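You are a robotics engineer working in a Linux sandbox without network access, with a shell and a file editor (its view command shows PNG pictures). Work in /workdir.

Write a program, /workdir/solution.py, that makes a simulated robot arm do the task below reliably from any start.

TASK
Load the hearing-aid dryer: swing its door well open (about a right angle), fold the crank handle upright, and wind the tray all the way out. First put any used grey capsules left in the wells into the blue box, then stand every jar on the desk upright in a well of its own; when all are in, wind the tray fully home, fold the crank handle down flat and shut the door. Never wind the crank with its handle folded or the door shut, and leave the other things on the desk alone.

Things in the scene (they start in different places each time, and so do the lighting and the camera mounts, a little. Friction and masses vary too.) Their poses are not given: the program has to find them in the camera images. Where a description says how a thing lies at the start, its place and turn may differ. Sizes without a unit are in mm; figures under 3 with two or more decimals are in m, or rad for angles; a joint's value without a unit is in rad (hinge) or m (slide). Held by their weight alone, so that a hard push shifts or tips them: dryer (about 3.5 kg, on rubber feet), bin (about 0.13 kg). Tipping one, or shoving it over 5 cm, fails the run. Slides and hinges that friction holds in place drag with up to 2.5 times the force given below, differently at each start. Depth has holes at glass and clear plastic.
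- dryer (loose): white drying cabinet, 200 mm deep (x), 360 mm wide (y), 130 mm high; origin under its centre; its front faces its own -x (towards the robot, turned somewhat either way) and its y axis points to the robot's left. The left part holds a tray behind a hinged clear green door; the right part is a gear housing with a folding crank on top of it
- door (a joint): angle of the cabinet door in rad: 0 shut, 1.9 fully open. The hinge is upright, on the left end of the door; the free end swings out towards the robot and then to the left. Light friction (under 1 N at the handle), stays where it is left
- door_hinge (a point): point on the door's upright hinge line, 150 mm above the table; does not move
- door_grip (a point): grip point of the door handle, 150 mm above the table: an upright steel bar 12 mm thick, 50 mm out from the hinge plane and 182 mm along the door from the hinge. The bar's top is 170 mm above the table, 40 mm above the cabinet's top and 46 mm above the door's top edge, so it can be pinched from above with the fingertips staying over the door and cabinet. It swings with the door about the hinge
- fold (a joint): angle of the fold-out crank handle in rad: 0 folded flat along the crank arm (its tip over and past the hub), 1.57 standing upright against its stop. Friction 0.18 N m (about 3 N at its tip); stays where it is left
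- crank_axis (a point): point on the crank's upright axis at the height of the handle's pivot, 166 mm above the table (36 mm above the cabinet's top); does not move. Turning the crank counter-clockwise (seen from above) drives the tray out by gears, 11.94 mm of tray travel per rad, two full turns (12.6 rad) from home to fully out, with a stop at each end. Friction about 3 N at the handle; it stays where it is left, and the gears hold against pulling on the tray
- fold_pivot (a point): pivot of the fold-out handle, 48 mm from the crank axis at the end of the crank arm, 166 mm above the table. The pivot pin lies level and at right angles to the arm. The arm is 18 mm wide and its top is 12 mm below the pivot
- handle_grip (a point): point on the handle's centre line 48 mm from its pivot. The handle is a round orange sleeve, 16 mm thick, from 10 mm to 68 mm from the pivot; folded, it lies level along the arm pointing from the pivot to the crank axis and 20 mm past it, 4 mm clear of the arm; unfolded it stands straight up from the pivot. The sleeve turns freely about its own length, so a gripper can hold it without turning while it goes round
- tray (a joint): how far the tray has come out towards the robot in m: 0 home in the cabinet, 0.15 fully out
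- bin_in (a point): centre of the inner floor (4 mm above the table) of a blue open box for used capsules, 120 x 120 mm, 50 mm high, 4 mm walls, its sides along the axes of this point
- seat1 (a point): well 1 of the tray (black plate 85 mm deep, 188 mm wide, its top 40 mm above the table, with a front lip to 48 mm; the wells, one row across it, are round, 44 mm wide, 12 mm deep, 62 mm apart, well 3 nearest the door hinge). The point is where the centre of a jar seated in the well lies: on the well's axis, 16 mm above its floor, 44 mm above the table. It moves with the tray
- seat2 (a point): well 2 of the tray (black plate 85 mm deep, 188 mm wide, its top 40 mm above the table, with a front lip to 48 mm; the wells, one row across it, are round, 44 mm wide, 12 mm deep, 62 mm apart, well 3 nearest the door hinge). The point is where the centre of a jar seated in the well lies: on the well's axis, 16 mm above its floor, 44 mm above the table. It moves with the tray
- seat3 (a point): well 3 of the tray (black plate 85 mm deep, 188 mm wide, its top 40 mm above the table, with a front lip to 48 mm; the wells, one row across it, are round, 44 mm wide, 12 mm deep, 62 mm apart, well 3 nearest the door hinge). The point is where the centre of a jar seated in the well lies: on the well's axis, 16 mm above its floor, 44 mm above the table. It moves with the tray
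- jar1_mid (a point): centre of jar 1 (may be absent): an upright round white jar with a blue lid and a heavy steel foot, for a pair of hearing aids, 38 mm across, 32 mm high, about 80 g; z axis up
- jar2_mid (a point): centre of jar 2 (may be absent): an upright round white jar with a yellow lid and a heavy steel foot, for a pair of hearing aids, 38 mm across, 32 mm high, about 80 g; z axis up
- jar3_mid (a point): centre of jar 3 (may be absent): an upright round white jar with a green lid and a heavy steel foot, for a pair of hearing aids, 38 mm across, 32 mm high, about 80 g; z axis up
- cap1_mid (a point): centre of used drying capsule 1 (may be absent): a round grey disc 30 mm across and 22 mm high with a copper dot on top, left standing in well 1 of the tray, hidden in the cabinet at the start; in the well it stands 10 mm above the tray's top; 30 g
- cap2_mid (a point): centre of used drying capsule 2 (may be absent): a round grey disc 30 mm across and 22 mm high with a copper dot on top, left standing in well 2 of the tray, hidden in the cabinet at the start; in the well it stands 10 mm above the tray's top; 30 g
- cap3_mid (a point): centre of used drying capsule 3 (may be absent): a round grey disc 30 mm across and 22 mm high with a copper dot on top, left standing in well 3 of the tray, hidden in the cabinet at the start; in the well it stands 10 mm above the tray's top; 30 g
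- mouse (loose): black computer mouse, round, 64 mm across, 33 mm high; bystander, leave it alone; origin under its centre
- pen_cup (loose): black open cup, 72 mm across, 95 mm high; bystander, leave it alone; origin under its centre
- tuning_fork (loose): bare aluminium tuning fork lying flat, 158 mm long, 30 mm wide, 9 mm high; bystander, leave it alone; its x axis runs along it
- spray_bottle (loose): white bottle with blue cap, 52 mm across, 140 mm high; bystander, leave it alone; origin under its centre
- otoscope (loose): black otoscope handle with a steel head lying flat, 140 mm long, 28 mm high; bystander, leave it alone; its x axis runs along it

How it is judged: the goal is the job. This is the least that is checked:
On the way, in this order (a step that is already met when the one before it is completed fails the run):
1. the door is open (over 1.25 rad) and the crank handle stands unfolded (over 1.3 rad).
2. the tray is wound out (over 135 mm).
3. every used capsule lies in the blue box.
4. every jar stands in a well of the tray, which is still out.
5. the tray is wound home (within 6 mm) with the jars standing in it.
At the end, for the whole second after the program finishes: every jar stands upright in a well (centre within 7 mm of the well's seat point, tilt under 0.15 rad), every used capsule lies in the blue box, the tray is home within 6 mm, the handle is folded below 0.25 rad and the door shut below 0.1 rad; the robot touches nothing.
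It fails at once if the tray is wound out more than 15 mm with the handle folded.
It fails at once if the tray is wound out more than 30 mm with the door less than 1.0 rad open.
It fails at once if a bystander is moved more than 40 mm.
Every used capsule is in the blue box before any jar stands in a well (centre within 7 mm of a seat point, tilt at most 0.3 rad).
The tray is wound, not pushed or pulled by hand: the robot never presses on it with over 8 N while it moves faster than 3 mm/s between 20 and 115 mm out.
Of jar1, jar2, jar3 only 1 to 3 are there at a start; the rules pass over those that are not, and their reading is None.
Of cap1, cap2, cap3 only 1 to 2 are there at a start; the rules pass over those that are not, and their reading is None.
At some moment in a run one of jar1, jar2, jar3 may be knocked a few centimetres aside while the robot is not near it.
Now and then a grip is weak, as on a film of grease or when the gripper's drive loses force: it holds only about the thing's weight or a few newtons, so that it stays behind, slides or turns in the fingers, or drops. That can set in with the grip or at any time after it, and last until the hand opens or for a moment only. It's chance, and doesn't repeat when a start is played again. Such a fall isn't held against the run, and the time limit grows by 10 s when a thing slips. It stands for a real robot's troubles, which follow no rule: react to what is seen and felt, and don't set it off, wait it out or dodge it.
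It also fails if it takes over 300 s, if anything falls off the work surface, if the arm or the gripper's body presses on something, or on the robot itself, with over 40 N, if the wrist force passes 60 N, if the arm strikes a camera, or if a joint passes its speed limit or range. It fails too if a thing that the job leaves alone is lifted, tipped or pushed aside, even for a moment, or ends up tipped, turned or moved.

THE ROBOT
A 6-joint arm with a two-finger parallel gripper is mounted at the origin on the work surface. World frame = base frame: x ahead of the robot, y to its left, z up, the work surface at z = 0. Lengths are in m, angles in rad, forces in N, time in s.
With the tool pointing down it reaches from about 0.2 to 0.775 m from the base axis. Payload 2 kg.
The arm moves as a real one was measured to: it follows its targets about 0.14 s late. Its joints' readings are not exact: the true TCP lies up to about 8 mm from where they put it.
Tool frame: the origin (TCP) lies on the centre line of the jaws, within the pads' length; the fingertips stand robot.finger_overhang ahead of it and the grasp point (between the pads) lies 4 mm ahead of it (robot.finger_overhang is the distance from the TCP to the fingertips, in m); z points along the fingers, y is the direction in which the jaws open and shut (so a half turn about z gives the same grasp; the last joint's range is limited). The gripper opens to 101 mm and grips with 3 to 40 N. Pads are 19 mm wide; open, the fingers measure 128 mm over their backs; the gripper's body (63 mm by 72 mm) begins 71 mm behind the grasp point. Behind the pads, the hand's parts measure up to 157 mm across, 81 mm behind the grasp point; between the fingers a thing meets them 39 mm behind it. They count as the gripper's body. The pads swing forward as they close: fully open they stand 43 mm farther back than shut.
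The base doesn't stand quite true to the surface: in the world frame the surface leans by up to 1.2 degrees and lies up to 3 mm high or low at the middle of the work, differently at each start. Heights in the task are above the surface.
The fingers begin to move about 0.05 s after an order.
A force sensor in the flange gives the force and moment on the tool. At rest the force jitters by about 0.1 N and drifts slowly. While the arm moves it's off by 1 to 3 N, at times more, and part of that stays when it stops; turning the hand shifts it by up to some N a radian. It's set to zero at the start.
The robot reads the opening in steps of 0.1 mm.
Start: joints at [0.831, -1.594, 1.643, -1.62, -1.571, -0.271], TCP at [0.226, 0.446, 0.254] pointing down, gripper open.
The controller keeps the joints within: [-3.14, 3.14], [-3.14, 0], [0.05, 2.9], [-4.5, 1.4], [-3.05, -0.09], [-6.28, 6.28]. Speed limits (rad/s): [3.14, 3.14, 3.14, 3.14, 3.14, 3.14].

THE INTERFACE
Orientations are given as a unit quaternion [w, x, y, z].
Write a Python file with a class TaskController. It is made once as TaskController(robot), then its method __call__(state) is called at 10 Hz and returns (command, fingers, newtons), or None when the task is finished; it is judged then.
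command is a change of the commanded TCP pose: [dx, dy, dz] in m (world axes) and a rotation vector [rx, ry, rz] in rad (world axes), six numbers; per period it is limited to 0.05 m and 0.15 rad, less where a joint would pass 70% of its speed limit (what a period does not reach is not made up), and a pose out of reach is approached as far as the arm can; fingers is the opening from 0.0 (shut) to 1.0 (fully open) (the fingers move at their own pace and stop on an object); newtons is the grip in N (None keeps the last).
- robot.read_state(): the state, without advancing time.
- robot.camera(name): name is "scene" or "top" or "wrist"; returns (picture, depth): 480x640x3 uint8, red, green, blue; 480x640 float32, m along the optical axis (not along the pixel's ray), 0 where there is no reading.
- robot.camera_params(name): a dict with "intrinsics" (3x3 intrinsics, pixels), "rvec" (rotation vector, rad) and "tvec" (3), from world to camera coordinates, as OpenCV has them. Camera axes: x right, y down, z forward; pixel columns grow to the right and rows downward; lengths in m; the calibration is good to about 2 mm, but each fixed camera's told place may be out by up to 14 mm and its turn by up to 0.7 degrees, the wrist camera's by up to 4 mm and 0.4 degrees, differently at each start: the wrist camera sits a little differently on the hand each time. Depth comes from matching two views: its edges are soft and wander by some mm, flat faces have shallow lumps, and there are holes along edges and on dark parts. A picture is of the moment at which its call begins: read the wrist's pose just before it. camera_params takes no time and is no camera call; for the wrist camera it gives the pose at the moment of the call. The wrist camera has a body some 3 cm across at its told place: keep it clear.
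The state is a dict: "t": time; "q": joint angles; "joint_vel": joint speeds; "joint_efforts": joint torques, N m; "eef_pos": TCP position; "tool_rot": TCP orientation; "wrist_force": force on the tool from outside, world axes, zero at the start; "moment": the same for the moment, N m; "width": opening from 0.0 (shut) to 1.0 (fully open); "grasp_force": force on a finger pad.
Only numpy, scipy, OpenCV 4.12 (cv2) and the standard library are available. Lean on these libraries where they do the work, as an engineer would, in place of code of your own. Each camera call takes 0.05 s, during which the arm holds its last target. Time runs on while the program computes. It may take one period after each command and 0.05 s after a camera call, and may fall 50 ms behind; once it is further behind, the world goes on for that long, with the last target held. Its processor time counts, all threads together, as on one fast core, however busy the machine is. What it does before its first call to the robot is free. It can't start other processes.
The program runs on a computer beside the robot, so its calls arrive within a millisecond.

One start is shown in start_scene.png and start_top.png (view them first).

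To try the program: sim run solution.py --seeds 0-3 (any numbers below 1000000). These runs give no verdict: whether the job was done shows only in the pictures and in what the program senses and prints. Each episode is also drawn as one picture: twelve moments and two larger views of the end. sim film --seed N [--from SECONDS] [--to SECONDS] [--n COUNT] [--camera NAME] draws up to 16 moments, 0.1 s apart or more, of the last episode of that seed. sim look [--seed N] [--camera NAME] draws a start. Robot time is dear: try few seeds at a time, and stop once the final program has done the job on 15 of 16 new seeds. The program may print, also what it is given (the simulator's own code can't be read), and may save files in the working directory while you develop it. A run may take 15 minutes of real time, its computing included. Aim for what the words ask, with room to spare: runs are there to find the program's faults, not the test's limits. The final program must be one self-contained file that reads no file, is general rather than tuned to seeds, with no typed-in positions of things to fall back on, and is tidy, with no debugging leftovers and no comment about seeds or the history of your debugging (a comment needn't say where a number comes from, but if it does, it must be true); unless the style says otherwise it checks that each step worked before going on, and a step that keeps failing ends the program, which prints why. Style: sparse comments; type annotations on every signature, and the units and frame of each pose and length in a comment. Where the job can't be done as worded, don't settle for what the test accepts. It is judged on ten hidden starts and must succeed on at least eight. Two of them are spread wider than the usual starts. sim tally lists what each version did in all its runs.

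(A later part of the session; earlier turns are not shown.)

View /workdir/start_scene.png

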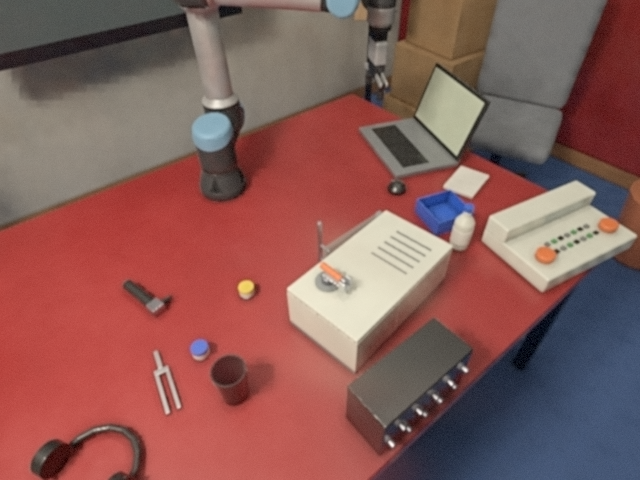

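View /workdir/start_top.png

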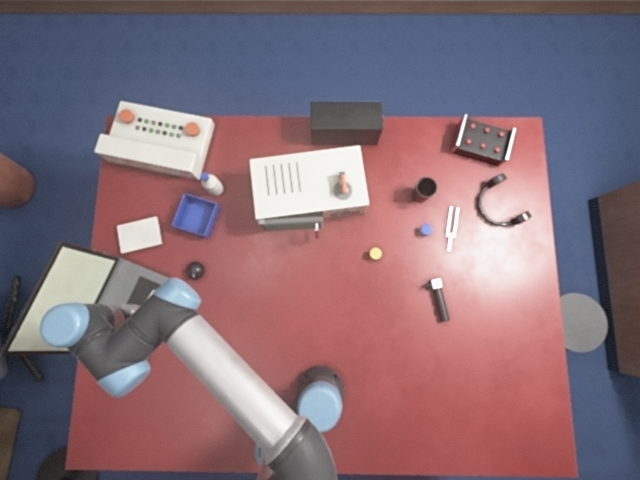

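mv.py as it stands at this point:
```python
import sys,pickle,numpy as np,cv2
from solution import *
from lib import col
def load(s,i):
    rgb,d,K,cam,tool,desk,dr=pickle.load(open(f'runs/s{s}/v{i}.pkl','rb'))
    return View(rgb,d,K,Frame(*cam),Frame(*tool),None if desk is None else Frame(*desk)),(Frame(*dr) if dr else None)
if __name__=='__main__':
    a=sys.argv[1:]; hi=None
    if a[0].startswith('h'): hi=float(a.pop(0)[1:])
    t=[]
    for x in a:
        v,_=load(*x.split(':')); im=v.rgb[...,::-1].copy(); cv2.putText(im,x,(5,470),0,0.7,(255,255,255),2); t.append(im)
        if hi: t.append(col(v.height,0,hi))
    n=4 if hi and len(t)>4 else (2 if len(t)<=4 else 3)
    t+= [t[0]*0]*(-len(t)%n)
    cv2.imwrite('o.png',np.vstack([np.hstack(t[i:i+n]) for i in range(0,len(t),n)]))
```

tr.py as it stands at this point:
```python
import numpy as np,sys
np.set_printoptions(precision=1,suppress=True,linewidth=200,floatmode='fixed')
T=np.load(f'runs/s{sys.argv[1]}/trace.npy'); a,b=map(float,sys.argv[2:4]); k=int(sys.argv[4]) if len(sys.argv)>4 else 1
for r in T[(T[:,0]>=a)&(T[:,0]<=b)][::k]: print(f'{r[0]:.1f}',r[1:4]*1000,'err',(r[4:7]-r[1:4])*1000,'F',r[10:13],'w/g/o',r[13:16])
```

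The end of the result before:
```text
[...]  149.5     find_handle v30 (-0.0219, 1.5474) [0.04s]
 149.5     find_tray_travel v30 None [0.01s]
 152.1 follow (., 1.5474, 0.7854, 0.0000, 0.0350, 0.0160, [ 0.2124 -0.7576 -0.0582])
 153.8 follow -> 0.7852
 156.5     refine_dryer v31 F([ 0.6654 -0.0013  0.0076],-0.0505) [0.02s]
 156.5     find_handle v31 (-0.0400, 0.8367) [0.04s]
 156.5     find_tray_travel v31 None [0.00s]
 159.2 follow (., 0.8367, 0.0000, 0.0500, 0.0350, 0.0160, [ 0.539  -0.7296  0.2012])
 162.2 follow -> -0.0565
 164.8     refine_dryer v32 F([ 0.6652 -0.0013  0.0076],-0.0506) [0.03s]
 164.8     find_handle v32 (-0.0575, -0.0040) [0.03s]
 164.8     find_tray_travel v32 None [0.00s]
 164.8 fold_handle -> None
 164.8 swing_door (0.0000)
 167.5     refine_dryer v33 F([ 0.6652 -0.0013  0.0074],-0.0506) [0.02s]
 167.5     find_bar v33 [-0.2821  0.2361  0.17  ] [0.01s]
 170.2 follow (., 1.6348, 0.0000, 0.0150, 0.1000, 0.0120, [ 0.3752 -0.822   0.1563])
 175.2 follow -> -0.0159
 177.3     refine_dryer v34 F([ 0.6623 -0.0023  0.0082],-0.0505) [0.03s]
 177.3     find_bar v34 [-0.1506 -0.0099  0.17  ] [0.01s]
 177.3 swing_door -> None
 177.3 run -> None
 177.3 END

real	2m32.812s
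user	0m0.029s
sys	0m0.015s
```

```bash
cd /workdir; python3 mv.py 3:4 3:15 3:19 3:20 3:27 3:32 3:7 3:8 3:33; python3 tr.py 3 21.6 24.4 2; echo; python3 tr.py 3 29.3 32.6 2; echo;  python3 tr.py 3 151.8 154.2 2; echo;  python3 tr.py 3 159 162.6 2; echo; python3 tr.py 3 57.5 59.5 2; echo;  python3 tr.py 3 93.3 95.5 2
```

View /workdir/o.png

View /workdir/pics/film_14_3.png

```text
21.6 [ 594.7 -103.7  185.1] err [ 0.0  0.0 -0.0] F [ 0.0 -1.5  0.3] w/g/o [38.0  0.0 38.0]
21.9 [ 594.6 -103.8  185.1] err [0.0 0.1 0.0] F [-3.8 -5.5  1.5] w/g/o [20.4  2.3  0.0]
22.1 [ 594.3 -104.9  184.9] err [0.4 1.1 0.2] F [-9.1 -8.3  2.4] w/g/o [15.1 16.6  0.0]
22.2 [ 594.2 -105.0  185.5] err [0.7 0.7 3.1] F [-2.7 -7.8 -3.3] w/g/o [15.1 15.7  0.0]
22.4 [ 595.4 -105.4  189.6] err [1.7 0.4 5.7] F [-2.1 -6.3 -6.6] w/g/o [15.0 16.3  0.0]
22.6 [ 597.9 -105.8  196.0] err [2.1 0.2 5.6] F [-2.2 -4.7 -5.8] w/g/o [15.0 16.3  0.0]
22.9 [ 601.1 -106.2  202.4] err [2.5 0.1 5.2] F [-0.7 -3.7 -7.6] w/g/o [15.0 16.1  0.0]
23.1 [ 605.0 -106.7  208.4] err [ 3.0 -0.2  4.7] F [-0.3 -2.6 -8.1] w/g/o [15.0 16.1  0.0]
23.2 [ 609.6 -107.1  213.7] err [ 3.3 -0.3  4.2] F [ 0.1 -1.3 -8.7] w/g/o [15.0 16.1  0.0]
23.4 [ 614.1 -107.5  217.8] err [ 2.4 -0.3  2.7] F [-0.5 -0.2 -8.9] w/g/o [14.9 16.1  0.0]
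23.6 [ 617.0 -107.7  220.0] err [ 1.7 -0.3  1.8] F [-1.0 -0.1 -8.0] w/g/o [14.9 16.1  0.0]
23.9 [ 618.8 -107.8  221.1] err [ 1.3 -0.3  1.2] F [-2.7  0.1 -7.2] w/g/o [14.9 16.1  0.0]
24.1 [ 619.5 -107.9  221.6] err [ 0.5 -0.3  0.8] F [-3.1  0.1 -5.9] w/g/o [14.9 16.1  0.0]
24.2 [ 620.0 -108.1  222.3] err [-0.0  0.0  0.0] F [-0.3 -1.0 -0.4] w/g/o [32.5  0.0 38.0]

29.4 [ 614.4 -105.9  214.3] err [ 0.0  0.0 -0.0] F [ 0.2 -1.1  0.5] w/g/o [20.3  0.2  0.0]
29.6 [ 614.3 -106.4  214.6] err [ 0.1  0.5 -0.3] F [-5.5 -4.3  4.4] w/g/o [15.4 16.5  0.0]
29.8 [ 614.8 -106.6  214.9] err [1.8 0.2 2.2] F [-8.1 -3.4  2.4] w/g/o [15.4 16.7  0.0]
29.9 [ 618.4 -107.2  217.9] err [3.2 0.0 4.0] F [-8.0 -1.7  0.2] w/g/o [15.4 16.3  0.0]
30.1 [ 623.6 -107.6  221.9] err [ 3.8 -0.2  3.9] F [-3.5 -0.9 -6.1] w/g/o [15.2 15.9  0.0]
30.4 [ 629.4 -108.1  225.2] err [ 4.3 -0.5  3.5] F [-1.6 -0.8 -9.0] w/g/o [15.1 16.3  0.0]
30.6 [ 635.8 -108.6  227.6] err [ 4.7 -0.7  2.9] F [ -0.9  -0.0 -11.5] w/g/o [15.1 16.5  0.0]
30.8 [ 642.6 -109.2  229.2] err [ 4.3 -0.8  2.1] F [ -1.9   1.4 -11.2] w/g/o [15.1 16.6  0.0]
30.9 [ 647.9 -109.5  229.7] err [ 2.9 -0.7  1.4] F [-3.1  2.1 -9.9] w/g/o [15.1 16.6  0.0]
31.1 [ 651.0 -109.7  229.7] err [ 1.9 -0.6  0.9] F [-3.5  1.8 -7.9] w/g/o [15.1 16.8  0.0]
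31.4 [ 652.9 -109.8  229.5] err [ 1.4 -0.5  0.7] F [-4.2  1.6 -6.5] w/g/o [15.1 16.9  0.0]
31.6 [ 654.2 -109.8  229.5] err [ 1.3 -0.4  0.4] F [-4.2  1.9 -4.3] w/g/o [15.1 17.1  0.0]
31.8 [ 655.4 -109.9  229.3] err [ 1.3 -0.4  0.4] F [-5.0  1.1 -3.8] w/g/o [15.1 17.1  0.0]
31.9 [ 656.4 -109.8  229.1] err [ 1.6 -0.5  0.4] F [-7.9  1.9 -2.6] w/g/o [15.1 17.2  0.0]
32.1 [ 657.2 -110.0  228.8] err [-0.5 -0.2  0.6] F [-10.8   2.4   0.7] w/g/o [15.1 17.4  0.0]
32.4 [ 656.1 -109.8  229.1] err [ 0.6 -0.4  0.3] F [-6.6  1.1 -2.0] w/g/o [15.1 17.2  0.0]
32.5 [ 656.7 -110.1  229.5] err [-0.0 -0.0 -0.0] F [-0.2 -1.4 -0.6] w/g/o [32.8  0.0 38.0]

151.8 [ 654.9 -108.5  232.6] err [ 0.0 -0.0  0.0] F [ 0.3 -0.8 -0.1] w/g/o [32.9  0.0  0.0]
152.0 [ 654.9 -108.8  232.8] err [-0.0  0.2 -0.2] F [ 0.3 -2.3  1.4] w/g/o [15.1 16.0  0.0]
152.2 [ 654.8 -108.8  232.8] err [-1.1  0.3 -0.2] F [ 0.7 -2.0  2.2] w/g/o [15.1 16.2  0.0]
152.4 [ 652.7 -108.7  232.9] err [-4.9  0.7 -0.8] F [ 5.0 -1.8  4.8] w/g/o [15.1 16.5  0.0]
152.6 [ 646.6 -108.5  232.7] err [-5.6  0.8 -1.8] F [ 3.1 -2.5  7.7] w/g/o [15.1 16.7  0.0]
152.8 [ 639.9 -108.1  231.6] err [-5.6  0.9 -2.6] F [ 2.4 -2.8  9.1] w/g/o [15.1 17.0  0.0]
153.0 [ 633.3 -107.8  229.7] err [-5.5  1.0 -3.2] F [ 0.8 -2.5 11.3] w/g/o [15.1 17.2  0.0]
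153.2 [ 626.9 -107.6  227.1] err [-5.3  1.1 -3.8] F [-0.7 -3.0 13.2] w/g/o [15.1 17.4  0.0]
153.4 [ 620.9 -107.2  223.8] err [-4.3  1.0 -3.5] F [-2.5 -2.7 11.7] w/g/o [15.1 17.5  0.0]
153.6 [ 616.3 -106.9  221.0] err [-2.5  0.7 -2.4] F [-0.2 -4.0  8.8] w/g/o [15.1 17.0  0.0]
153.8 [ 613.7 -106.8  219.2] err [-1.4  0.5 -1.7] F [ 1.8 -3.9  5.8] w/g/o [15.1 16.6  0.0]
154.0 [ 612.7 -106.7  218.5] err [-0.4  0.5 -1.0] F [ 3.6 -4.3  4.9] w/g/o [15.1 16.5  0.0]

159.0 [ 621.3 -106.4  225.1] err [ 0.0 -0.0  0.0] F [ 0.7 -0.8 -0.1] w/g/o [20.3  0.0  0.0]
159.2 [ 621.1 -107.0  225.4] err [ 0.2  0.6 -0.3] F [-2.0 -4.5  3.1] w/g/o [14.7 17.8  0.0]
159.4 [ 620.5 -107.1  225.0] err [-2.3  0.8 -1.8] F [-1.4 -4.4  9.3] w/g/o [14.7 18.5  0.0]
159.6 [ 616.7 -106.9  222.7] err [-4.1  1.0 -3.5] F [-2.4 -4.0 11.4] w/g/o [14.7 18.8  0.0]
159.8 [ 611.2 -106.7  218.6] err [-3.9  1.0 -4.0] F [-3.5 -3.2 10.5] w/g/o [14.7 18.9  0.0]
160.0 [ 606.1 -106.4  213.7] err [-3.5  1.0 -4.2] F [-4.6 -3.7  9.2] w/g/o [14.7 19.0  0.0]
160.2 [ 601.7 -106.2  208.2] err [-3.2  1.0 -4.3] F [-6.8 -3.5  9.1] w/g/o [14.7 19.2  0.0]
160.4 [ 597.8 -106.1  202.3] err [-2.9  1.0 -4.4] F [-6.2 -3.8  8.4] w/g/o [14.7 19.3  0.0]
160.6 [ 594.6 -106.0  196.1] err [-2.2  0.9 -4.0] F [-5.4 -3.3  6.7] w/g/o [14.7 19.3  0.0]
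160.8 [ 592.4 -105.8  191.4] err [-1.3  0.7 -2.8] F [ 0.5 -3.9  6.0] w/g/o [14.7 18.9  0.0]
161.0 [ 591.4 -105.7  188.7] err [-0.7  0.5 -2.2] F [ 2.1 -3.8  5.7] w/g/o [14.7 18.9  0.0]
161.2 [ 590.9 -105.7  187.0] err [-0.5  0.4 -1.7] F [ 1.0 -4.2  5.4] w/g/o [14.7 19.0  0.0]
161.4 [ 590.6 -105.8  185.7] err [-0.4  0.4 -1.6] F [-0.3 -3.4  6.1] w/g/o [14.7 19.1  0.0]
161.6 [ 590.4 -105.8  184.5] err [-0.4  0.3 -1.6] F [-1.1 -3.0  5.9] w/g/o [14.7 19.2  0.0]
161.8 [ 590.1 -105.9  183.3] err [-0.4  0.3 -1.5] F [-1.3 -3.0  5.8] w/g/o [14.7 19.3  0.0]
162.0 [ 589.9 -105.9  182.1] err [-0.4  0.2 -1.5] F [-1.4 -2.2  5.9] w/g/o [14.7 19.3  0.0]
162.2 [ 589.7 -105.9  180.9] err [-0.4  0.3 -1.6] F [-2.4 -1.9  7.0] w/g/o [14.7 19.6  0.0]
162.4 [ 589.6 -106.0  180.5] err [-0.3  0.3 -1.2] F [-3.9 -1.9  9.4] w/g/o [14.7 19.9  0.0]

57.5 [475.1  71.5  77.8] err [ 0.3  0.1 -8.3] F [-0.9 -1.1 -0.6] w/g/o [40.0  0.0 40.0]
57.7 [475.3  71.5  68.8] err [ 0.1  0.0 -1.2] F [-1.1 -1.0 -0.4] w/g/o [40.0  0.0 40.0]
57.9 [475.4  71.5  67.6] err [ 0.0  0.0 -0.3] F [-1.4 -0.5  0.0] w/g/o [40.0  0.0 40.0]
58.1 [475.5  71.5  66.6] err [ 0.0  0.0 -1.4] F [-1.5 -0.7  0.1] w/g/o [40.0  0.0 40.0]
58.3 [475.6  71.5  64.3] err [ 0.1  0.0 -1.6] F [-1.5 -0.4  0.1] w/g/o [40.0  0.0 40.0]
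58.5 [475.6  71.6  62.3] err [ 0.0 -0.0 -0.7] F [-1.5 -0.4 -0.3] w/g/o [40.0  0.0 40.0]
58.7 [475.6  71.6  61.6] err [ 0.0 -0.0 -0.0] F [-2.0 -0.6 -0.4] w/g/o [34.9  0.0  0.0]
58.9 [475.8  71.5  61.8] err [-0.2  0.0 -0.2] F [-2.6 -0.3  3.9] w/g/o [28.5 17.7  0.0]
59.1 [475.2  71.5  67.4] err [-0.3 -0.1 16.8] F [-0.9 -0.2 -2.1] w/g/o [28.5 18.0  0.0]
59.3 [474.6  71.3 101.8] err [-1.3 -0.1 33.3] F [-0.9 -0.4 -1.9] w/g/o [28.5 18.0  0.0]

93.3 [480.2 133.1  80.0] err [ 0.1  0.0 -0.3] F [-1.1 -1.9 -1.1] w/g/o [37.0 18.9  0.0]
93.5 [480.3 133.1  79.2] err [ 0.1  0.0 -0.8] F [-1.3 -1.8 -1.2] w/g/o [37.0 18.9  0.0]
93.7 [480.3 133.1  77.6] err [ 0.1  0.0 -1.3] F [-0.7 -1.8 -1.0] w/g/o [37.0 18.9  0.0]
93.9 [480.4 133.1  75.3] err [ 0.1  0.0 -1.6] F [-1.5 -1.4 -1.2] w/g/o [37.0 18.9  0.0]
94.1 [480.5 133.1  72.6] err [ 0.1  0.0 -1.7] F [-1.2 -1.5 -0.3] w/g/o [37.0 18.9  0.0]
94.3 [480.6 133.1  69.9] err [ 0.1  0.0 -1.6] F [-1.0 -1.7 -1.1] w/g/o [37.0 18.9  0.0]
94.5 [480.7 133.2  67.4] err [ 0.1  0.0 -1.3] F [-1.0 -1.1 -0.7] w/g/o [37.0 18.9  0.0]
94.7 [480.7 133.2  65.6] err [ 0.1  0.0 -0.8] F [-0.8 -1.6 -1.2] w/g/o [37.0 18.9  0.0]
94.9 [480.7 133.2  64.5] err [ 0.1 -0.0 -0.2] F [-1.2 -1.9 -0.7] w/g/o [37.0 18.9  0.0]
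95.1 [480.8 133.2  64.2] err [ 0.1 -0.0  0.1] F [-1.0 -1.7 -1.0] w/g/o [37.0 18.9  0.0]
95.3 [480.8 133.2  64.3] err [ 0.0 -0.0  0.0] F [-1.0 -1.8 -0.0] w/g/o [48.1  0.0 48.0]
```

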